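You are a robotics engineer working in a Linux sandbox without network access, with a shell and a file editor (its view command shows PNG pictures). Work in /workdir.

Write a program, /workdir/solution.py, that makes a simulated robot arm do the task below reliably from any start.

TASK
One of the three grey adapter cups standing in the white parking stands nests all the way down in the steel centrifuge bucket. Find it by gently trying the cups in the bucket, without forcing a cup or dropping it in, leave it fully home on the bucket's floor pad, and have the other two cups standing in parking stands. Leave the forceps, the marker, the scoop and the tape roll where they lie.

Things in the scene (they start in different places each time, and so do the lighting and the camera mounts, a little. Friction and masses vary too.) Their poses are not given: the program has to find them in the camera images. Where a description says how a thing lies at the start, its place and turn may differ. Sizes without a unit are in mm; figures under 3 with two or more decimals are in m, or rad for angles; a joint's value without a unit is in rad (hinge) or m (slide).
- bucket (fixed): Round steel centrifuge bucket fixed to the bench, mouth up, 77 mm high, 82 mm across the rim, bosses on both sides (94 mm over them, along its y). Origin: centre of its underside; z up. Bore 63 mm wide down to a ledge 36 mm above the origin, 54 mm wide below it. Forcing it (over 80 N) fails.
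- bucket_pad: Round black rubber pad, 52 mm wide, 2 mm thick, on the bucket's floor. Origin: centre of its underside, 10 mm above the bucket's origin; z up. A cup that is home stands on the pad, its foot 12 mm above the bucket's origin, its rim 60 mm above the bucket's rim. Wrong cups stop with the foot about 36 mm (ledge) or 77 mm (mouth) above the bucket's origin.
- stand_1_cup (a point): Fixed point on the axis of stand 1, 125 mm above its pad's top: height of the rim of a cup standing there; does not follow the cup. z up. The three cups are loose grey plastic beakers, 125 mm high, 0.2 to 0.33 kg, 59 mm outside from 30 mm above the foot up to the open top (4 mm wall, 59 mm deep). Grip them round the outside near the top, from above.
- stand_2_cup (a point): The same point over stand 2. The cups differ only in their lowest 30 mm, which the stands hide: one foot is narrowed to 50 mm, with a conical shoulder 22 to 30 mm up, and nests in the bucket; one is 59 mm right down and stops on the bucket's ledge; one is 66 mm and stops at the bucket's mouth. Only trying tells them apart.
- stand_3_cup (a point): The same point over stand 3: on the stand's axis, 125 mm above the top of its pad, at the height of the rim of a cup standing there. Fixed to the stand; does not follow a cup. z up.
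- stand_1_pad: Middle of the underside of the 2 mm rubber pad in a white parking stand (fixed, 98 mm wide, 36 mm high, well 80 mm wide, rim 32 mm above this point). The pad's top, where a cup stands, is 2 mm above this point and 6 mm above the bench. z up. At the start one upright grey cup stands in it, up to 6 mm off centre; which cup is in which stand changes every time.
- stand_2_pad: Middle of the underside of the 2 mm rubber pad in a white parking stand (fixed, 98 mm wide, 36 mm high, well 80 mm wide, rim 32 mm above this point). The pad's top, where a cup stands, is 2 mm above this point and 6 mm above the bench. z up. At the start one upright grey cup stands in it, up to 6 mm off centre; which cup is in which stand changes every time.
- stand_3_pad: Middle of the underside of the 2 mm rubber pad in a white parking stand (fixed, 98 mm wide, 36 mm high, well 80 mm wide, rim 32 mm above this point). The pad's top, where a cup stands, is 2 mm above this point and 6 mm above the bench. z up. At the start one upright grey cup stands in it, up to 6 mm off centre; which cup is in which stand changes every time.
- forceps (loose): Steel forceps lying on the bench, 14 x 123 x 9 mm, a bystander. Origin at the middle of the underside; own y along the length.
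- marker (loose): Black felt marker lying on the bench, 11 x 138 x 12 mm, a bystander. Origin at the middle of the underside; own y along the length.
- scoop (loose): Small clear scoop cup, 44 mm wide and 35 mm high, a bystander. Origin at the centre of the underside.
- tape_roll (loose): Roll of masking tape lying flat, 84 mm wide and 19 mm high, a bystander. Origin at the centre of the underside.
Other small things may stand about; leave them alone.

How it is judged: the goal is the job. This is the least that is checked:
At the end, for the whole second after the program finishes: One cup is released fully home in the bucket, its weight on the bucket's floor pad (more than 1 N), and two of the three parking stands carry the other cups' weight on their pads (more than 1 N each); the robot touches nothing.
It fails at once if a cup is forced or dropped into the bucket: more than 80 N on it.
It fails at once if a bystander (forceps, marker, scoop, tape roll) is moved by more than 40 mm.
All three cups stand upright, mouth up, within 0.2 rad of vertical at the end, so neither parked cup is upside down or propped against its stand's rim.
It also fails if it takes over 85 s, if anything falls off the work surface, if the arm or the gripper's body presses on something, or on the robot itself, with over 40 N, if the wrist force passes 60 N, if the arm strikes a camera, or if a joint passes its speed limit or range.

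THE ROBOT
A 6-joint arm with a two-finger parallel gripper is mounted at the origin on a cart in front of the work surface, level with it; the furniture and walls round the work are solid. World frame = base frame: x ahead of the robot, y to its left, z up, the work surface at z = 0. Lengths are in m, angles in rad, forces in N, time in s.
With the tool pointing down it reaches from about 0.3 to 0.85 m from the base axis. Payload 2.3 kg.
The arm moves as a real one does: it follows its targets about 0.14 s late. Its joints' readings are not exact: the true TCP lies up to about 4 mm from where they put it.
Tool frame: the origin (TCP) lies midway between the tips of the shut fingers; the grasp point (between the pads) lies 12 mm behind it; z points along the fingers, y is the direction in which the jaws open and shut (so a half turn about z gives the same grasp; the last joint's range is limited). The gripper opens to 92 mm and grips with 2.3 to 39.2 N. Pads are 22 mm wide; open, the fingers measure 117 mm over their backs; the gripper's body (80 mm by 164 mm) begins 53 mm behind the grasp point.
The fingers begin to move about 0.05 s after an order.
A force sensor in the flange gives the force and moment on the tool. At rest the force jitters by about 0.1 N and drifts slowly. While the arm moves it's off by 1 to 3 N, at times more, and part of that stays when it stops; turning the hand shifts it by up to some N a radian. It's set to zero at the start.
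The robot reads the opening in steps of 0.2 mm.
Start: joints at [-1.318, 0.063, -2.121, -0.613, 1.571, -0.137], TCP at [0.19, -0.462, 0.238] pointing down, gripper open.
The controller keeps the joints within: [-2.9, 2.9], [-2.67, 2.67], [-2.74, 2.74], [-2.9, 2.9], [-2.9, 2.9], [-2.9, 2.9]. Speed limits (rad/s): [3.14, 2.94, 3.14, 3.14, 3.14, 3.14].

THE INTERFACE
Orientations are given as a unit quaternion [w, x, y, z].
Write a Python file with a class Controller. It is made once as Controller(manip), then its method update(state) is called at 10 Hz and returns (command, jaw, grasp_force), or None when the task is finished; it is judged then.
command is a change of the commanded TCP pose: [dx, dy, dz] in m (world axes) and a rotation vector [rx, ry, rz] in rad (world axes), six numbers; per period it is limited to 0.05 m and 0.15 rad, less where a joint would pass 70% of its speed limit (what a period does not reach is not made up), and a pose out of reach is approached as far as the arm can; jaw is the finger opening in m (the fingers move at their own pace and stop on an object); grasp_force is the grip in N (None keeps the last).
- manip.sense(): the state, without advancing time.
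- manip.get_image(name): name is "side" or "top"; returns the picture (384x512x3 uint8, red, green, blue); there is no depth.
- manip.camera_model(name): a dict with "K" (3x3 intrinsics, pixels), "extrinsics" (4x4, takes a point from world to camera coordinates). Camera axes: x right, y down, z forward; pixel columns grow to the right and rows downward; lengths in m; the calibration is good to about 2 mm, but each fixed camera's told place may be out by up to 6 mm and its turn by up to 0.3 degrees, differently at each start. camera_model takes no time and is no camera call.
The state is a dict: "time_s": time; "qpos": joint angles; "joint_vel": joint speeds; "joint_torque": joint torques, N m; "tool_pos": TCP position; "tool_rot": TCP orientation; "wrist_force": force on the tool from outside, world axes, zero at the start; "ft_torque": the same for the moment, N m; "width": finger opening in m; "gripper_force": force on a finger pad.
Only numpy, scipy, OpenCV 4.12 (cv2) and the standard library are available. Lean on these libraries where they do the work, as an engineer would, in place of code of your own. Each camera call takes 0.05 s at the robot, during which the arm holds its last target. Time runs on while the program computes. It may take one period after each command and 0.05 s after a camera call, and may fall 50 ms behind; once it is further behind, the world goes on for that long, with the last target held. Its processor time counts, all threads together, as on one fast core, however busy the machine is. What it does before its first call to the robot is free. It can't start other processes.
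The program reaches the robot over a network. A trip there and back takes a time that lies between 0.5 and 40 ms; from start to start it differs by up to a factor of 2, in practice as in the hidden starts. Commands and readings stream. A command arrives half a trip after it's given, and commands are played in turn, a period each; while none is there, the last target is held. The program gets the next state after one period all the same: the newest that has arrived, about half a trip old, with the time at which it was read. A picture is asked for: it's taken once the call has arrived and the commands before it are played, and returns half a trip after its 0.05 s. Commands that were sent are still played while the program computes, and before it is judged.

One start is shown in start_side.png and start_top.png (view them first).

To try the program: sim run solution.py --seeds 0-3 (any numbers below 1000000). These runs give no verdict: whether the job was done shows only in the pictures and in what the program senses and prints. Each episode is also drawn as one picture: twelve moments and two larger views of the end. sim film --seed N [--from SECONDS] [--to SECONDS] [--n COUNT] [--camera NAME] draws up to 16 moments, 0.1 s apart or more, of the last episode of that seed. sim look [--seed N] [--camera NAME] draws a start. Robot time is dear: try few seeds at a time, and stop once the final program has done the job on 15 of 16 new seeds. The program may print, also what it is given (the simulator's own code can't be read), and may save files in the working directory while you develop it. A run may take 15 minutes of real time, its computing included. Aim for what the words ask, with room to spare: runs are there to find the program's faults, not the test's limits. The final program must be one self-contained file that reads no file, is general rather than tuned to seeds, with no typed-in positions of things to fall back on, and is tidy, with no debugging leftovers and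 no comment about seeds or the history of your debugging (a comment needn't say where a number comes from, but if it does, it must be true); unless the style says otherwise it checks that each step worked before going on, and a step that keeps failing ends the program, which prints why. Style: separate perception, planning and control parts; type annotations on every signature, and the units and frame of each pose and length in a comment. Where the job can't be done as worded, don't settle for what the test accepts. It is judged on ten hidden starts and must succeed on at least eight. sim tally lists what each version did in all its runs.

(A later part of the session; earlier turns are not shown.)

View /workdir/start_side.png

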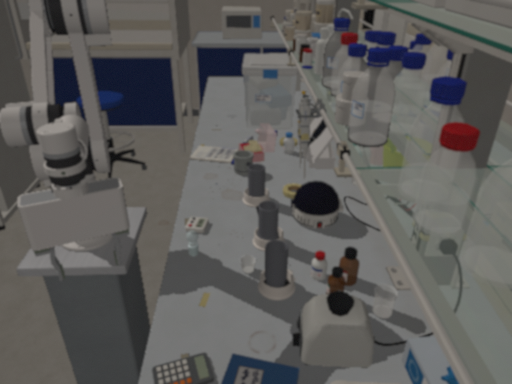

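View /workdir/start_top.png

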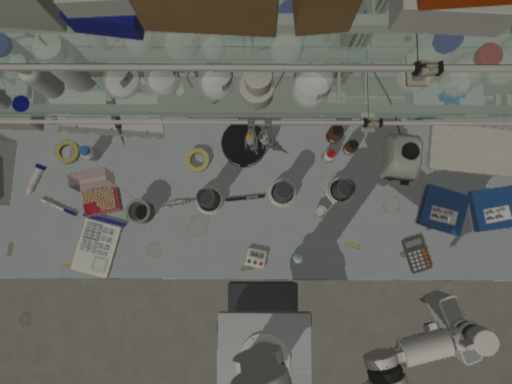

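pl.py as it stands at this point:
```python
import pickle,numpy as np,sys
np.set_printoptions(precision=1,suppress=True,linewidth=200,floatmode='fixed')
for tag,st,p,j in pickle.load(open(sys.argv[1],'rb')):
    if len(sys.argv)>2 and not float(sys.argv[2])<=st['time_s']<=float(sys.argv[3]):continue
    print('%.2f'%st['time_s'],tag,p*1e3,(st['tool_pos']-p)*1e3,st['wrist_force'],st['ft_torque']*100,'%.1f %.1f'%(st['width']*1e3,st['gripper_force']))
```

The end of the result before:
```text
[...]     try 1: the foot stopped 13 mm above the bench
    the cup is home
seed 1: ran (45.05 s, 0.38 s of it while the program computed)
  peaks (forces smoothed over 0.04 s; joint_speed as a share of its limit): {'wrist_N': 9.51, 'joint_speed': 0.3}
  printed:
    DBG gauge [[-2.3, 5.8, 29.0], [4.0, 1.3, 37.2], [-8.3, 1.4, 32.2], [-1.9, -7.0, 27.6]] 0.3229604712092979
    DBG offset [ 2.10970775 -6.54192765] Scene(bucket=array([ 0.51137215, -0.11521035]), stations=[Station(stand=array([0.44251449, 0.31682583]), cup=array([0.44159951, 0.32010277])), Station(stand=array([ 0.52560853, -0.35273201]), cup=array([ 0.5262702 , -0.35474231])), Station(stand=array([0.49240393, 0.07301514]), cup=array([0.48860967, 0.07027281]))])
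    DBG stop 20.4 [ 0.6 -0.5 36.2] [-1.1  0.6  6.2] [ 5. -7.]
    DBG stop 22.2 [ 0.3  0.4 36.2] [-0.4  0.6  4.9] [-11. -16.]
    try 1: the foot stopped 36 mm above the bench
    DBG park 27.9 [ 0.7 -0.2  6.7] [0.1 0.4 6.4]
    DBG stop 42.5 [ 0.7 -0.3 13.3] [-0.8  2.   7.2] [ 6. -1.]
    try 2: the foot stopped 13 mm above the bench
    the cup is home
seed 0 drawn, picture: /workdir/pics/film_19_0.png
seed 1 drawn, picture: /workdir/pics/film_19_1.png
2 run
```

View /workdir/pics/film_19_1.png

```bash
cd /workdir; cat > pl.py <<'E'
import pickle,numpy as np,sys,glob
np.set_printoptions(precision=1,suppress=True,linewidth=200,floatmode='fixed')
for tag,st,p,w in pickle.load(open(sorted(glob.glob('logs/*'))[int(sys.argv[1])],'rb')):
    if not float(sys.argv[2])<=st['time_s']<=float(sys.argv[3]):continue
    print('%.1f'%st['time_s'],p*1e3,(st['tool_pos']-p)*1e3,w[:3],'%.1f %.1f'%(st['width']*1e3,st['gripper_force']))
E
python3 pl.py -1 2 30
```

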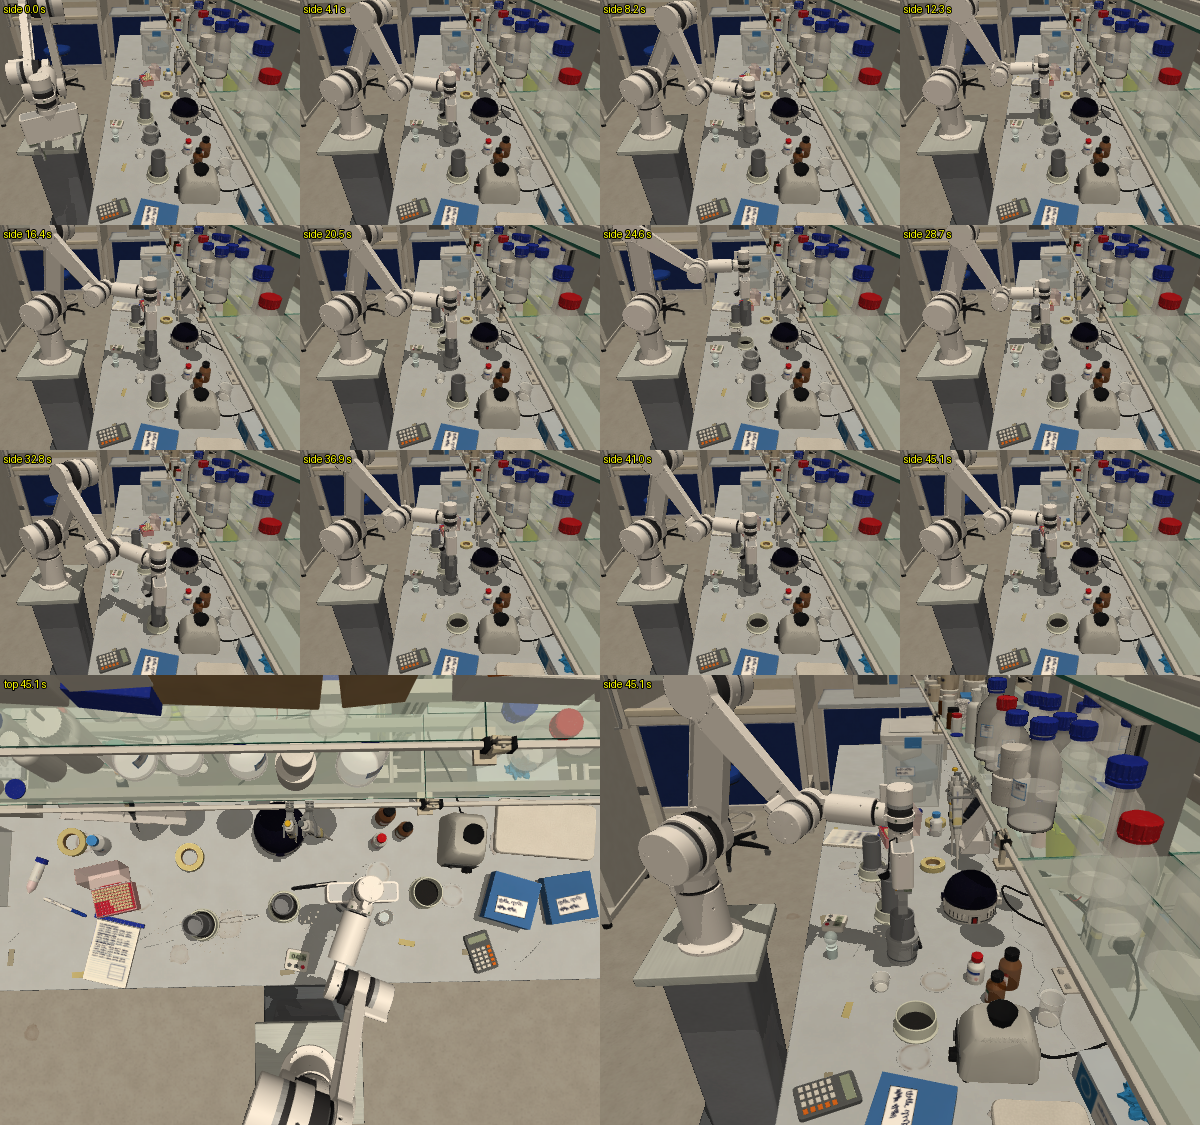

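```text
2.0 [ 468.5 -161.5  188.6] [-27.0 -27.6   4.7] [0.5 3.2 0.3] 0.5 0.0
2.1 [ 483.4 -145.4  186.0] [-23.6 -23.7   3.9] [ 1.3  4.8 -0.5] 0.5 0.0
2.2 [ 495.5 -132.4  183.8] [-19.7 -19.3   3.1] [ 2.8  4.0 -0.4] 0.5 0.0
2.3 [ 504.2 -122.9  182.3] [-15.4 -14.4   2.2] [1.4 4.2 0.2] 0.5 0.0
2.4 [ 509.6 -117.1  181.3] [-10.6  -9.3   1.4] [0.8 3.6 0.0] 0.5 0.0
2.5 [ 511.4 -115.2  181.0] [-5.3 -4.5  0.8] [ 1.1  4.1 -0.1] 0.5 0.0
2.6 [ 511.4 -115.2  181.0] [-1.7 -1.4  0.3] [1.5 4.0 0.2] 0.5 0.0
2.7 [ 511.4 -115.2  181.0] [-0.8 -0.6  0.3] [ 0.9  3.3 -0.3] 0.5 0.0
2.8 [ 511.4 -115.2  181.0] [-0.6 -0.6  0.5] [ 0.9  3.8 -0.2] 0.5 0.0
2.9 [ 511.4 -115.2  176.2] [-0.1 -0.7  5.4] [ 0.2  3.7 -0.0] 0.5 0.0
3.0 [ 511.4 -115.2  162.7] [ 1.7 -1.2 17.3] [1.0 3.5 0.6] 0.5 0.0
3.1 [ 511.4 -115.2  143.3] [ 2.5 -1.3 27.4] [1.4 4.0 1.0] 0.5 0.0
3.2 [ 511.4 -115.2  121.7] [ 2.1 -1.1 31.7] [ 1.3  4.3 -0.5] 0.5 0.0
3.3 [ 511.4 -115.2  102.3] [ 1.4 -0.8 29.7] [ 0.5  3.7 -0.4] 0.5 0.0
3.4 [ 511.4 -115.2   88.8] [ 0.4 -0.5 21.8] [1.5 3.2 1.2] 0.5 0.0
3.5 [ 511.4 -115.2   84.0] [-0.7 -0.1  9.6] [ 0.6  3.6 -1.4] 0.5 0.0
3.6 [ 511.4 -115.2   84.0] [-1.3  0.1  0.3] [ 1.9  3.5 -1.2] 0.5 0.0
3.7 [ 511.4 -115.2   84.0] [-0.4 -0.2 -0.5] [ 1.6  4.0 -0.1] 0.5 0.0
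3.8 [ 511.4 -115.2   84.0] [ 0.6 -0.6  1.2] [ 1.0  4.1 -0.4] 0.5 0.0
3.9 [ 511.4 -115.2   84.0] [ 0.9 -0.6  1.8] [ 1.1  4.0 -0.2] 0.5 0.0
4.0 [ 511.4 -115.2   84.0] [ 0.7 -0.4  1.6] [ 0.8  4.2 -0.2] 0.5 0.0
4.1 [ 511.4 -115.2   82.8] [ 0.6 -0.3  2.6] [0.1 0.2 0.1] 0.5 0.0
4.2 [ 511.4 -115.2   81.6] [ 0.5 -0.3  2.8] [ 0.2 -0.1  0.1] 0.5 0.0
4.3 [ 511.4 -115.2   80.4] [ 0.2 -0.2  2.2] [-0.0 -0.3  0.2] 0.5 0.0
4.4 [ 511.4 -115.2   79.2] [ 0.0 -0.1  1.8] [-0.0 -0.6  0.3] 0.5 0.0
4.5 [ 511.4 -115.2   78.0] [ 0.0 -0.1  1.8] [ 0.1 -0.6  0.1] 0.5 0.0
4.6 [ 511.4 -115.2   76.8] [ 0.1 -0.2  1.8] [ 0.2 -0.7  0.6] 0.5 0.0
4.7 [ 511.4 -115.2   75.6] [ 0.1 -0.2  1.9] [ 0.5 -0.5  0.4] 0.5 0.0
4.8 [ 511.4 -115.2   74.4] [ 0.1 -0.2  1.9] [ 0.5 -0.4  0.7] 0.5 0.0
4.9 [ 511.4 -115.2   73.2] [ 0.0 -0.2  1.9] [ 0.7 -0.5  0.8] 0.5 0.0
5.0 [ 511.4 -115.2   72.0] [ 0.1 -0.1  1.9] [ 0.2 -0.4  1.1] 0.5 0.0
5.1 [ 511.4 -115.2   69.0] [ 0.1 -0.2  3.6] [ 0.7 -0.5  1.3] 0.5 0.0
5.2 [ 511.4 -115.2   66.0] [ 0.3 -0.2  4.6] [0.2 0.2 0.7] 0.5 0.0
5.3 [ 511.4 -115.2   63.0] [ 0.1 -0.2  4.4] [ 0.1 -0.5  0.8] 0.5 0.0
5.4 [ 511.4 -115.2   64.0] [-0.2 -0.0  0.1] [ 0.5 -0.8  0.8] 0.5 0.0
5.5 [ 511.4 -115.2   64.0] [-0.6  0.1 -1.1] [ 0.6 -0.4  0.9] 0.5 0.0
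5.6 [ 511.4 -115.2   64.0] [-0.3  0.0 -0.6] [ 0.2 -0.5  0.4] 0.5 0.0
5.7 [ 511.4 -115.2   64.0] [-0.1 -0.1 -0.1] [-0.1 -0.4  0.6] 2.7 0.0
5.8 [ 511.4 -115.2   64.0] [-0.0 -0.1  0.1] [ 0.3 -0.8  0.6] 13.6 0.0
5.9 [ 511.4 -115.2   64.0] [-0.0 -0.1  0.1] [-0.1 -0.6  0.7] 26.6 0.0
6.0 [ 511.4 -115.2   64.0] [-0.1 -0.8  0.2] [ 0.4 -5.6 -0.7] 29.1 2.3
6.1 [ 511.4 -115.2   64.0] [-0.1 -0.8  0.2] [ 0.1 -5.7 -0.8] 29.1 2.3
6.2 [ 511.4 -115.2   64.0] [-0.1 -0.8  0.2] [ 0.3 -5.8 -0.8] 29.1 2.3
6.3 [ 514.4 -117.2   64.0] [-3.1  1.2  0.2] [-0.7 -5.4 -1.2] 29.2 2.2
6.4 [ 517.4 -119.1   64.0] [-4.5  2.6  0.6] [-0.5 -1.9  0.3] 31.4 0.5
6.5 [ 517.4 -119.1   64.0] [-0.9  1.7  1.0] [ 0.3 -0.1  0.2] 23.2 0.0
6.6 [ 517.4 -119.1   64.0] [0.7 0.6 0.8] [ 0.5 -0.3  0.4] 18.1 0.0
6.7 [ 517.4 -119.1   64.0] [0.4 0.3 0.4] [ 0.3 -0.3  0.5] 29.2 0.0
6.8 [ 517.4 -119.1   64.0] [ 0.1 -0.9  0.4] [ 2.3 -5.0  0.2] 36.4 2.0
6.9 [ 517.4 -119.1   64.0] [ 0.1 -1.2  0.5] [ 2.8 -4.7  0.2] 37.0 2.0
7.0 [ 517.4 -119.1   64.0] [ 0.1 -1.3  0.5] [ 2.9 -4.8  0.2] 37.2 2.0
7.1 [ 517.4 -119.1   64.0] [ 0.1 -1.3  0.5] [ 3.0 -5.0  0.2] 37.2 2.0
7.2 [ 514.4 -119.1   64.0] [ 3.1 -1.3  0.5] [ 3.1 -4.8 -0.1] 37.2 2.0
7.3 [ 508.4 -119.1   64.0] [ 7.8 -0.7  0.2] [ 0.7 -0.0  0.6] 35.0 0.0
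7.4 [ 505.4 -119.1   64.0] [ 5.4  0.2 -0.6] [-0.0 -0.2  0.5] 23.7 0.0
7.5 [ 505.4 -119.1   64.0] [ 0.6  0.6 -0.8] [-0.2 -0.4  0.3] 12.6 0.0
7.6 [ 505.4 -119.1   64.0] [-0.2  0.3 -0.1] [ 0.6 -0.6  0.4] 12.9 0.0
7.7 [ 505.4 -119.1   64.0] [-0.0  0.0  0.2] [ 0.9 -0.5  0.6] 23.9 0.0
7.8 [ 505.4 -119.1   64.0] [-0.2 -1.0  0.4] [ 1.9 -4.9 -1.7] 31.9 2.4
7.9 [ 505.4 -119.1   64.0] [-0.2 -1.2  0.4] [ 2.4 -5.5 -2.3] 32.2 2.5
8.0 [ 505.4 -119.1   64.0] [-0.2 -1.2  0.4] [ 2.4 -5.7 -2.2] 32.2 2.5
8.1 [ 506.9 -121.6   64.0] [-1.7  1.1  0.4] [ 2.2 -5.1 -2.4] 32.5 2.5
8.2 [ 509.9 -126.6   64.0] [-3.6  5.3  0.6] [-0.0  0.3  0.1] 33.5 0.0
8.3 [ 511.4 -129.1   64.0] [-2.5  4.8  0.6] [ 0.5 -0.8  0.1] 23.6 0.0
8.4 [ 511.4 -129.1   64.0] [0.0 1.2 0.7] [-0.0 -0.1 -0.1] 12.6 0.0
8.5 [ 511.4 -129.1   64.0] [0.4 0.0 0.4] [-0.1  0.0  0.2] 12.9 0.0
8.6 [ 511.4 -129.1   64.0] [ 0.2 -0.0  0.2] [-0.1 -0.1  0.5] 23.9 0.0
8.7 [ 511.4 -129.1   64.0] [0.2 0.4 0.1] [-1.3  4.5  3.3] 27.6 2.1
8.8 [ 511.4 -129.1   64.0] [0.2 0.4 0.1] [-1.1  4.8  3.4] 27.6 2.2
8.9 [ 511.4 -129.1   64.0] [0.2 0.4 0.1] [-1.3  4.6  3.5] 27.6 2.2
9.0 [ 511.5 -128.8   68.8] [-0.0  0.1 -4.7] [1.8 4.6 2.3] 27.7 2.6
9.1 [ 511.8 -127.8   82.3] [ -1.4  -0.1 -16.7] [ 6.0  4.5 -5.5] 28.7 3.3
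9.2 [ 512.2 -126.3  101.7] [ -3.3  -2.0 -27.9] [ 0.7 -0.1 -0.6] 22.9 0.0
9.3 [ 512.7 -124.6  123.3] [ -3.0  -3.0 -32.5] [-0.2 -1.1 -0.4] 12.4 0.0
9.4 [ 513.1 -123.1  142.7] [ -1.8  -3.4 -30.2] [ 0.1 -0.4  0.8] 10.3 0.0
9.5 [ 513.4 -122.1  156.2] [ -0.7  -3.3 -22.1] [0.3 0.2 0.4] 10.0 0.0
9.6 [ 513.5 -121.8  161.0] [ 0.3 -2.7 -9.9] [ 0.1 -0.9  0.3] 10.0 0.0
9.7 [ 512.9 -117.2  161.0] [ 1.4 -6.4 -0.8] [ 0.5 -0.8  1.4] 12.1 0.0
9.8 [ 511.3 -104.0  161.0] [  2.5 -15.6   0.5] [ 0.3 -1.5  0.8] 23.1 0.0
9.9 [508.8 -83.5 161.0] [  3.2 -25.4  -1.3] [ 0.4 -1.6 -0.3] 36.0 0.0
10.0 [505.6 -57.7 161.0] [  3.2 -33.0  -2.5] [ 1.5 -1.6  0.7] 49.1 0.0
10.1 [502.1 -29.0 161.0] [  3.9 -38.1  -2.1] [ 1.5 -1.9  1.1] 62.1 0.0
10.2 [498.6  -0.4 161.0] [  4.2 -39.7  -1.7] [ 0.6 -1.0  1.4] 75.2 0.0
10.3 [495.4  25.5 161.0] [  3.8 -37.4  -1.7] [ 1.5 -1.7  0.5] 87.0 0.0
10.4 [492.9  46.0 161.0] [  2.9 -31.4  -1.6] [ 0.4 -0.7  1.6] 89.6 0.0
10.5 [491.3  59.2 161.0] [  1.7 -22.2  -1.6] [-0.1 -0.9 -0.8] 90.0 0.0
10.6 [490.7  63.7 161.0] [  0.2 -10.8  -1.6] [ 0.2 -0.7 -0.1] 90.0 0.0
10.7 [490.7  63.7 161.0] [-0.5 -2.8 -1.2] [ 0.8 -0.4  0.2] 90.0 0.0
10.8 [490.7  63.7 161.0] [-0.6 -0.9 -0.9] [ 0.6 -0.6  0.4] 90.0 0.0
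10.9 [490.7  63.7 161.0] [-0.5 -0.8 -0.6] [ 0.7 -0.6  0.5] 90.0 0.0
11.0 [490.7  63.7 157.1] [-0.1 -0.8  3.7] [ 0.3 -0.9  0.2] 90.0 0.0
11.1 [490.7  63.7 146.5] [ 1.5 -0.8 13.8] [ 0.5 -0.6  0.4] 90.0 0.0
11.2 [490.7  63.7 132.0] [ 1.9 -0.5 20.9] [ 0.2 -0.0  1.0] 90.0 0.0
11.3 [490.7  63.7 117.5] [ 1.2 -0.5 21.8] [0.2 0.8 1.0] 90.0 0.0
11.4 [490.7  63.7 106.9] [ 0.3 -0.5 17.0] [ 0.1 -1.5 -0.1] 90.0 0.0
11.5 [490.7  63.7 103.0] [-0.8 -0.5  7.7] [-0.4 -0.6  0.3] 90.0 0.0
11.6 [490.7  63.7 103.0] [-1.4 -0.5  0.2] [ 0.3 -0.9 -0.0] 90.0 0.0
11.7 [490.7  63.7 103.0] [-0.5 -0.5 -0.4] [ 0.7 -0.8  0.4] 90.0 0.0
11.8 [490.7  63.7 103.0] [ 0.3 -0.3  0.8] [-0.0 -1.2  0.6] 90.0 0.0
11.9 [490.7  63.7 103.0] [ 0.5 -0.2  1.2] [ 0.1 -1.0  0.1] 90.0 0.0
12.0 [490.7  63.7 103.0] [ 0.6 -0.2  1.2] [ 0.6 -1.1  0.1] 90.0 0.0
12.1 [490.7  63.7 103.0] [ 0.6 -0.2  1.3] [-0.2  0.2 -0.3] 87.8 0.0
12.2 [490.7  63.7 103.0] [ 0.5 -0.2  1.0] [0.0 0.2 0.2] 76.9 0.0
12.3 [490.7  63.7 103.0] [ 0.3 -0.2  0.6] [ 0.1 -0.0 -0.1] 64.1 0.0
12.4 [490.7  63.7 103.0] [ 0.2 -0.1  0.5] [0.0 0.3 1.4] 58.4 20.0
12.5 [490.7  63.7 103.0] [ 0.2 -0.1  0.5] [-0.3  0.4  1.6] 58.4 20.0
12.6 [490.7  63.7 107.4] [ 0.2 -0.1 -3.9] [-0.1  0.2 -0.2] 58.4 20.0
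12.7 [490.7  63.7 120.0] [ -1.9  -0.1 -15.9] [-0.3  0.0 -2.1] 58.4 20.0
12.8 [490.7  63.7 139.2] [ -3.4  -0.1 -27.5] [ 0.7  0.9 -3.1] 58.4 20.0
12.9 [490.7  63.7 162.9] [ -2.7  -0.1 -34.5] [ 0.9  1.3 -2.4] 58.4 20.0
13.0 [490.7  63.7 188.1] [ -1.8  -0.1 -37.2] [-0.2  1.0 -1.9] 58.4 20.0
13.1 [490.7  63.7 211.8] [ -0.9  -0.1 -35.5] [ 0.1  2.0 -1.6] 58.4 20.0
13.2 [490.7  63.7 231.0] [ -0.2  -0.1 -29.7] [ 1.4  1.1 -2.2] 58.4 20.0
13.3 [490.7  63.7 243.6] [  0.3  -0.1 -20.5] [ 1.0  0.2 -2.2] 58.4 20.0
13.4 [490.7  63.7 248.0] [ 0.6 -0.1 -9.1] [-0.5  0.3 -2.1] 58.4 20.0
13.5 [491.3  59.2 248.0] [ 0.1  4.4 -1.0] [ 0.2  1.1 -1.7] 58.4 20.0
13.6 [492.9  46.0 248.0] [-2.0 14.8 -0.4] [ 0.3  1.5 -2.8] 58.4 20.0
13.7 [495.4  25.5 248.0] [-4.0 25.2 -1.5] [ 0.6  1.4 -1.8] 58.4 20.0
13.8 [498.6  -0.4 248.0] [-4.7 33.3 -1.4] [ 0.2  1.5 -3.2] 58.4 20.0
13.9 [502.1 -29.0 248.0] [-5.2 38.6 -1.1] [-0.1  1.6 -2.2] 58.4 20.0
14.0 [505.6 -57.7 248.0] [-5.3 40.3 -1.1] [ 0.5  0.4 -1.3] 58.4 20.0
14.1 [508.8 -83.5 248.0] [-5.0 38.0 -1.1] [ 0.3  1.1 -1.7] 58.4 20.0
14.2 [ 511.3 -104.0  248.0] [-4.3 31.8 -1.2] [ 0.0  0.4 -0.9] 58.4 20.0
14.3 [ 512.9 -117.2  248.0] [-3.2 22.5 -1.4] [-0.5  0.2 -1.5] 58.4 20.0
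14.4 [ 513.5 -121.8  248.0] [-1.9 10.9 -1.5] [-0.3  0.6 -3.2] 58.4 20.0
14.5 [ 513.5 -121.8  248.0] [-0.8  2.9 -1.2] [ 0.3  0.9 -2.2] 58.4 20.0
14.6 [ 513.5 -121.8  248.0] [-0.4  0.8 -0.6] [ 0.2  1.3 -1.9] 58.4 20.0
14.7 [ 513.5 -121.8  248.0] [-0.3  0.7 -0.5] [ 0.1  1.1 -2.0] 58.4 20.0
14.8 [ 513.5 -121.8  243.5] [-0.3  0.7  4.1] [ 0.1  1.3 -2.0] 58.4 20.0
14.9 [ 513.5 -121.8  231.2] [ 1.3 -0.0 15.8] [-0.5  0.9 -1.3] 58.4 20.0
15.0 [ 513.5 -121.8  214.5] [ 1.9 -0.5 24.1] [ 0.1  0.5 -1.2] 58.4 20.0
15.1 [ 513.5 -121.8  197.8] [ 1.1 -0.2 25.0] [ 0.2  0.1 -1.4] 58.4 20.0
15.2 [ 513.5 -121.8  185.5] [ 0.2  0.0 19.7] [ 0.4  0.8 -2.7] 58.4 20.0
15.3 [ 513.5 -121.8  181.0] [-0.7  0.4  9.1] [ 0.4  0.0 -3.1] 58.4 20.0
15.4 [ 513.5 -121.8  181.0] [-1.2  0.5  0.5] [ 0.5  0.4 -2.0] 58.4 20.0
15.5 [ 513.5 -121.8  181.0] [-0.4  0.2 -0.3] [ 0.0  0.5 -2.2] 58.4 20.0
15.6 [ 513.5 -121.8  181.0] [ 0.4 -0.2  0.8] [-0.4  0.3 -2.5] 58.4 20.0
15.7 [ 513.5 -121.8  181.0] [ 0.6 -0.3  1.2] [-0.3  0.8 -2.4] 58.4 20.0
15.8 [ 513.5 -121.8  181.0] [ 0.6 -0.3  1.2] [-0.3  0.4 -2.4] 58.4 20.0
15.9 [ 513.5 -121.8  178.0] [ 0.5 -0.3  4.1] [0.1 0.0 0.3] 58.4 20.0
16.0 [ 513.5 -121.8  177.0] [ 0.6 -0.4  3.7] [-0.2 -0.1  0.2] 58.4 20.0
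16.1 [ 513.5 -121.8  176.5] [-0.0 -0.1  1.4] [ 0.1 -0.3  0.1] 58.4 20.0
16.2 [ 513.5 -121.8  176.0] [-0.2 -0.1  0.5] [0.1 0.2 0.8] 58.4 20.0
16.3 [ 513.5 -121.8  175.5] [ 0.1 -0.2  0.9] [ 0.3 -0.0  0.6] 58.4 20.0
16.4 [ 513.5 -121.8  175.0] [ 0.2 -0.2  1.2] [0.3 0.0 0.7] 58.4 20.0
16.5 [ 513.5 -121.8  174.5] [ 0.1 -0.2  1.1] [-0.0  0.0  0.8] 58.4 20.0
16.6 [ 513.5 -121.8  174.0] [ 0.1 -0.2  0.9] [0.6 0.2 0.8] 58.4 20.0
16.7 [ 513.5 -121.8  173.5] [ 0.0 -0.2  0.9] [0.3 0.3 1.0] 58.4 20.0
16.8 [ 513.5 -121.8  173.0] [ 0.1 -0.2  0.9] [0.2 0.0 0.6] 58.4 20.0
16.9 [ 513.5 -121.8  172.5] [ 0.1 -0.2  0.9] [0.2 0.1 1.0] 58.4 20.0
17.0 [ 513.5 -121.8  172.0] [ 0.0 -0.2  0.9] [-0.0 -0.2  0.7] 58.4 20.0
17.1 [ 513.5 -121.8  171.5] [ 0.0 -0.2  0.9] [0.1 0.1 0.7] 58.4 20.0
17.2 [ 513.5 -121.8  171.0] [ 0.0 -0.2  0.9] [0.3 0.4 0.5] 58.4 20.0
17.3 [ 513.5 -121.8  170.5] [ 0.0 -0.2  0.9] [0.2 0.0 0.2] 58.4 20.0
17.4 [ 513.5 -121.8  170.0] [ 0.0 -0.2  0.9] [0.4 0.2 0.7] 58.4 20.0
17.5 [ 513.5 -121.8  167.0] [ 0.2 -0.2  3.4] [0.2 0.4 0.9] 58.4 20.0
17.6 [ 513.5 -121.8  164.0] [ 0.4 -0.3  4.7] [0.2 0.3 0.6] 58.4 20.0
17.7 [ 513.5 -121.8  161.0] [ 0.1 -0.2  4.4] [0.4 1.2 0.5] 58.4 20.0
17.8 [ 513.5 -121.7  158.0] [-0.2 -0.2  3.9] [0.7 0.8 0.9] 58.4 20.0
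17.9 [ 513.5 -121.7  155.0] [-0.1 -0.2  4.0] [0.6 0.4 0.8] 58.4 20.0
18.0 [ 513.5 -121.7  153.8] [-0.1 -0.2  2.4] [0.3 0.5 0.4] 58.4 20.0
18.1 [ 513.5 -121.7  152.6] [-0.2 -0.2  1.5] [ 0.7 -0.3  0.4] 58.4 20.0
18.2 [ 513.5 -121.7  151.4] [ 0.0 -0.3  1.8] [ 0.7 -0.2  1.1] 58.4 20.0
18.3 [ 513.5 -121.7  150.2] [ 0.2 -0.3  2.2] [ 0.8 -0.1  1.0] 58.4 20.0
18.4 [ 513.5 -121.7  149.0] [ 0.1 -0.3  2.1] [0.2 0.1 1.2] 58.4 20.0
18.5 [ 513.5 -121.7  147.8] [ 0.1 -0.3  2.0] [0.2 0.0 0.9] 58.4 20.0
18.6 [ 513.5 -121.7  146.6] [ 0.0 -0.3  1.9] [ 0.7 -0.2  0.9] 58.4 20.0
18.7 [ 513.5 -121.7  145.4] [ 0.0 -0.3  1.9] [ 0.5 -0.2  0.6] 58.4 20.0
18.8 [ 513.5 -121.7  144.2] [ 0.0 -0.3  1.9] [0.5 0.1 0.6] 58.4 20.0
18.9 [ 513.5 -121.7  143.0] [ 0.0 -0.3  1.9] [ 0.6 -0.6  0.7] 58.4 20.0
19.0 [ 513.5 -121.7  141.8] [ 0.0 -0.3  1.9] [ 0.6 -0.6  0.4] 58.4 20.0
19.1 [ 513.5 -121.7  140.6] [ 0.0 -0.3  1.9] [ 0.7 -0.6  0.7] 58.4 20.0
19.2 [ 513.5 -121.7  137.6] [ 0.1 -0.3  3.6] [ 0.8 -0.0  0.9] 58.4 20.0
19.3 [ 513.5 -121.7  136.0] [ 0.2 -0.3  3.3] [0.7 0.1 0.4] 58.4 20.0
19.4 [ 513.5 -121.7  135.5] [-0.2 -0.2  1.1] [ 0.8 -0.2  0.2] 58.4 20.0
19.5 [ 513.5 -121.7  135.0] [-0.3 -0.1  0.4] [ 0.4 -0.7  0.4] 58.4 20.0
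19.6 [ 513.5 -121.7  134.5] [ 0.0 -0.3  0.8] [ 0.3 -0.6  0.8] 58.4 20.0
19.7 [ 513.5 -121.7  134.0] [ 0.2 -0.3  1.2] [ 0.1 -0.5  0.7] 58.4 20.0
19.8 [ 513.5 -121.7  133.5] [ 0.1 -0.3  1.1] [ 0.3 -0.5  0.5] 58.4 20.0
19.9 [ 513.5 -121.7  133.0] [ 0.0 -0.3  1.0] [ 0.4 -0.3  0.4] 58.4 20.0
20.0 [ 513.5 -121.7  132.5] [ 0.0 -0.3  0.9] [ 0.1 -0.4  0.7] 58.4 20.0
20.1 [ 513.5 -121.7  132.0] [ 0.3 -0.4  1.2] [-0.3  0.0  2.6] 58.4 20.0
20.2 [ 513.5 -121.7  131.9] [ 0.6 -0.5  1.2] [-1.0  0.4  6.0] 58.4 20.0
20.3 [ 513.5 -121.7  132.0] [ 0.8 -0.5  1.2] [-1.6  1.0  8.0] 58.4 20.0
20.4 [ 513.4 -121.7  132.1] [ 0.8 -0.6  1.1] [-1.6  1.0  8.2] 58.4 20.0
20.5 [ 513.4 -121.7  134.1] [ 0.8 -0.5 -1.0] [-1.6  1.0  7.8] 58.4 20.0
20.6 [ 513.4 -121.7  136.2] [ 0.2 -0.4 -3.0] [ 0.7 -0.3  2.3] 58.4 20.0
20.7 [ 513.4 -121.7  136.2] [-1.0  0.0 -2.3] [ 0.1 -0.3  0.5] 58.4 20.0
20.8 [ 513.2 -121.0  136.2] [-0.7 -0.7 -0.9] [ 0.4 -0.5  0.5] 58.4 20.0
20.9 [ 513.2 -121.0  136.2] [-0.6 -0.4 -0.5] [ 0.4 -0.2 -0.1] 58.4 20.0
21.0 [ 513.2 -121.0  136.2] [-0.5 -0.1 -0.4] [ 0.1 -0.3  0.3] 58.4 20.0
21.1 [ 513.2 -121.0  136.2] [-0.2 -0.1 -0.2] [ 0.4 -0.5 -0.0] 58.4 20.0
21.2 [ 513.2 -121.0  135.7] [-0.1 -0.2  0.4] [ 0.9 -0.5  0.2] 58.4 20.0
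21.3 [ 513.2 -121.0  135.2] [-0.1 -0.2  0.9] [ 0.4 -0.3 -0.2] 58.4 20.0
21.4 [ 513.2 -121.0  134.7] [-0.0 -0.2  1.3] [ 0.3 -0.4  0.0] 58.4 20.0
21.5 [ 513.2 -121.0  134.2] [ 0.3 -0.3  1.6] [ 0.6 -0.1  0.2] 58.4 20.0
21.6 [ 513.2 -121.0  133.7] [ 0.5 -0.4  1.5] [0.7 0.1 0.5] 58.4 20.0
21.7 [ 513.2 -121.0  133.2] [ 0.6 -0.4  1.4] [ 0.1 -0.2  0.4] 58.4 20.0
21.8 [ 513.2 -121.0  132.7] [ 0.4 -0.3  1.2] [0.4 0.2 0.7] 58.4 20.0
21.9 [ 513.2 -121.0  132.2] [ 0.2 -0.2  1.0] [0.2 0.2 2.7] 58.4 20.0
22.0 [ 513.2 -121.0  132.1] [ 0.6 -0.3  1.1] [-0.4  0.7  4.8] 58.4 20.0
22.1 [ 513.2 -121.0  132.1] [ 0.7 -0.4  1.0] [-0.5  0.8  5.4] 58.4 20.0
22.2 [ 513.2 -121.0  132.2] [ 0.7 -0.4  1.0] [-0.9  0.7  6.7] 58.4 20.0
22.3 [ 513.2 -121.0  136.6] [ 0.7 -0.4 -3.4] [0.1 0.4 5.3] 58.4 20.0
22.4 [ 513.2 -121.0  149.1] [ -1.4   0.3 -15.7] [ 2.7 -2.5 -1.2] 58.4 20.0
22.5 [ 513.2 -121.0  167.9] [ -2.5   0.6 -26.7] [ 3.3 -2.6 -1.8] 58.4 20.0
22.6 [ 513.2 -121.0  190.1] [ -2.0   0.4 -32.5] [ 0.7 -1.8  0.1] 58.4 20.0
22.7 [ 513.2 -121.0  212.2] [ -1.6   0.4 -33.7] [ 0.7 -0.8 -0.3] 58.4 20.0
22.8 [ 513.2 -121.0  231.0] [ -0.9   0.2 -29.6] [0.6 1.0 0.7] 58.4 20.0
22.9 [ 513.2 -121.0  243.6] [ -0.2  -0.1 -21.1] [0.6 0.7 1.4] 58.4 20.0
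23.0 [ 513.2 -121.0  248.0] [ 0.2 -0.3 -9.7] [0.3 0.3 0.4] 58.4 20.0
23.1 [ 512.7 -116.4  248.0] [ 0.8 -4.6 -1.5] [ 0.6 -0.3  0.5] 58.4 20.0
23.2 [ 511.4 -103.1  248.0] [  1.5 -14.4  -0.5] [ 0.7 -1.0  0.4] 58.4 20.0
23.3 [509.4 -82.4 248.0] [  2.7 -25.0  -1.2] [-0.5 -1.2  0.3] 58.4 20.0
23.4 [506.7 -56.2 248.0] [  3.1 -33.1  -1.7] [ 0.4 -0.7 -0.1] 58.4 20.0
23.5 [503.9 -27.3 248.0] [  3.3 -38.3  -1.6] [ 0.5 -0.1 -0.1] 58.4 20.0
23.6 [501.0   1.7 248.0] [  3.3 -39.9  -1.5] [-0.5 -0.4 -0.2] 58.4 20.0
23.7 [498.4  27.8 248.0] [  3.0 -37.5  -1.3] [ 0.2 -0.9  0.2] 58.4 20.0
23.8 [496.3  48.6 248.0] [  2.3 -31.4  -1.3] [ 0.4 -0.5  0.4] 58.4 20.0
23.9 [495.0  61.9 248.0] [  1.2 -22.2  -1.3] [1.2 0.8 0.2] 58.4 20.0
24.0 [494.5  66.5 248.0] [ -0.1 -10.6  -1.3] [ 0.8  1.0 -0.0] 58.4 20.0
24.1 [494.5  66.5 248.0] [-0.8 -2.6 -1.1] [-0.1  0.9  0.5] 58.4 20.0
24.2 [494.5  66.5 248.0] [-0.9 -0.7 -1.0] [ 0.4 -0.1  0.7] 58.4 20.0
24.3 [494.5  66.5 248.0] [-0.8 -0.6 -0.9] [ 0.4 -0.1  0.6] 58.4 20.0
24.4 [494.5  66.5 242.7] [-0.2 -0.6  4.9] [ 0.1 -0.0  0.2] 58.4 20.0
24.5 [494.5  66.5 227.7] [ 2.0 -0.6 19.2] [ 0.9 -0.3  0.9] 58.4 20.0
24.6 [494.5  66.5 206.0] [ 2.8 -0.6 30.6] [0.7 0.3 0.9] 58.4 20.0
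24.7 [494.5  66.5 182.0] [ 2.4 -0.6 35.4] [1.4 0.7 0.2] 58.4 20.0
24.8 [494.5  66.5 160.3] [ 1.7 -0.6 33.3] [0.1 0.2 0.6] 58.4 20.0
24.9 [494.5  66.5 145.3] [ 0.6 -0.6 24.6] [ 0.8  0.5 -0.6] 58.4 20.0
25.0 [494.5  66.5 140.0] [-0.7 -0.6 11.0] [ 0.6 -0.0 -0.0] 58.4 20.0
25.1 [494.5  66.5 140.0] [-1.5 -0.6  0.6] [1.1 0.2 0.3] 58.4 20.0
25.2 [494.5  66.5 140.0] [-0.5 -0.5 -0.7] [0.3 0.0 0.7] 58.4 20.0
25.3 [494.5  66.5 140.0] [ 0.7 -0.3  1.2] [0.4 0.3 0.4] 58.4 20.0
25.4 [494.5  66.5 140.0] [ 1.0 -0.2  1.9] [0.3 0.1 0.4] 58.4 20.0
25.5 [494.5  66.5 140.0] [ 0.8 -0.2  1.8] [ 0.4 -0.1 -0.1] 58.4 20.0
25.6 [494.5  66.5 137.0] [ 0.7 -0.2  4.4] [ 0.2 -0.1  0.1] 58.4 20.0
25.7 [494.5  66.5 134.0] [ 0.8 -0.2  5.6] [ 0.4 -0.3  0.3] 58.4 20.0
25.8 [494.5  66.5 132.8] [ 0.2 -0.2  3.0] [0.6 0.4 0.2] 58.4 20.0
25.9 [494.5  66.5 131.6] [-0.4 -0.2  1.2] [0.3 0.1 0.4] 58.4 20.0
26.0 [494.5  66.5 130.4] [-0.1 -0.2  1.5] [ 0.5 -0.4  0.4] 58.4 20.0
26.1 [494.5  66.5 129.2] [ 0.2 -0.2  2.1] [ 0.2 -0.6 -0.0] 58.4 20.0
26.2 [494.5  66.5 126.2] [ 0.3 -0.2  3.9] [ 0.6 -0.0  0.0] 58.4 20.0
26.3 [494.5  66.5 123.2] [ 0.4 -0.2  4.8] [0.6 0.3 0.3] 58.4 20.0
26.4 [494.5  66.5 120.2] [ 0.1 -0.2  4.4] [ 0.1 -0.1  0.2] 58.4 20.0
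26.5 [494.5  66.5 117.2] [-0.1 -0.2  4.0] [ 0.0 -0.3 -0.2] 58.4 20.0
26.6 [494.5  66.5 114.2] [-0.1 -0.2  4.1] [0.2 0.0 0.7] 58.4 20.0
26.7 [494.5  66.5 111.2] [ 0.0 -0.2  4.3] [ 0.0 -0.5  0.6] 58.4 20.0
26.8 [494.5  66.5 108.2] [ 0.1 -0.2  4.3] [-0.4 -0.2  0.6] 58.4 20.0
26.9 [494.5  66.5 106.0] [ 0.0 -0.2  3.6] [-0.2  0.2  0.2] 58.4 20.0
27.0 [494.5  66.5 105.5] [-0.2 -0.2  1.4] [0.1 0.3 0.6] 58.4 20.0
27.1 [494.5  66.5 105.0] [-0.2 -0.2  0.6] [ 0.2 -0.2  0.1] 58.4 20.0
27.2 [494.5  66.5 104.5] [ 0.1 -0.2  1.0] [0.2 0.0 0.4] 58.4 20.0
27.3 [494.5  66.5 104.0] [ 0.3 -0.2  1.3] [ 0.4 -0.1  0.3] 58.4 20.0
27.4 [494.5  66.5 103.5] [ 0.2 -0.2  1.2] [-0.1  0.2  0.2] 58.4 20.0
27.5 [494.5  66.5 103.0] [ 0.1 -0.2  1.0] [ 0.5 -0.1  0.2] 58.4 20.0
27.6 [494.5  66.5 102.5] [ 0.4 -0.2  1.3] [0.2 0.1 2.9] 58.4 20.0
27.7 [494.5  66.5 102.5] [ 0.7 -0.2  1.2] [-0.1  0.2  6.6] 58.4 20.0
27.8 [494.5  66.5 102.5] [ 0.8 -0.1  1.1] [0.1 0.5 8.0] 58.4 20.0
27.9 [494.5  66.5 102.6] [ 0.8 -0.1  1.0] [0.2 0.8 8.1] 58.4 20.0
28.0 [494.5  66.5 102.6] [ 0.7 -0.2  0.8] [0.2 0.1 2.2] 60.6 0.0
28.1 [494.5  66.5 102.6] [ 0.4 -0.2  0.5] [ 0.4 -0.2  2.5] 71.5 0.0
28.2 [494.5  66.5 102.6] [ 0.3 -0.2  0.4] [ 0.4 -0.1  2.4] 84.5 0.0
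28.3 [494.5  66.5 102.6] [ 0.1 -0.2  0.2] [ 0.6 -0.1  2.3] 89.3 0.0
28.4 [494.5  66.5 102.6] [ 0.1 -0.2  0.2] [ 0.7 -0.3  2.4] 90.0 0.0
28.5 [494.5  66.5 102.6] [ 0.0 -0.2  0.1] [ 0.4 -0.6  2.4] 90.0 0.0
28.6 [494.5  66.5 106.9] [-0.3 -0.2 -4.4] [ 0.6 -0.7  2.2] 90.0 0.0
28.7 [494.5  66.5 118.5] [ -2.0  -0.2 -15.0] [0.2 0.1 1.6] 90.0 0.0
28.8 [494.5  66.5 134.3] [ -2.7  -0.2 -23.1] [0.1 0.2 1.5] 90.0 0.0
28.9 [494.5  66.5 150.2] [ -1.8  -0.2 -24.2] [-0.1  0.0  2.5] 90.0 0.0
29.0 [494.5  66.5 161.8] [ -0.6  -0.2 -18.8] [0.8 0.3 1.5] 90.0 0.0
29.1 [494.5  66.5 166.0] [ 0.3 -0.2 -8.5] [0.4 0.1 2.2] 90.0 0.0
29.2 [494.8  62.8 166.0] [ 0.5  3.5 -0.3] [-0.3  0.7  2.1] 90.0 0.0
29.3 [495.7  52.0 165.8] [-0.8 12.1  0.6] [-0.5  0.2  2.1] 90.0 0.0
29.4 [497.0  34.4 165.6] [-1.8 21.3 -0.2] [-0.1  1.2  1.9] 90.0 0.0
29.5 [498.9  10.7 165.3] [-2.3 29.8 -0.2] [0.5 0.8 1.6] 90.0 0.0
29.6 [501.2 -18.5 165.0] [-3.4 37.7 -0.5] [0.8 0.8 1.9] 90.0 0.0
29.7 [503.9 -52.1 164.6] [-4.2 44.7 -0.6] [-0.3  1.3  2.3] 90.0 0.0
29.8 [506.8 -88.9 164.2] [-4.5 50.1 -0.5] [0.9 0.4 2.5] 90.0 0.0
29.9 [ 509.9 -127.7  163.7] [-4.6 53.8 -0.4] [0.5 1.1 2.1] 90.0 0.0
```

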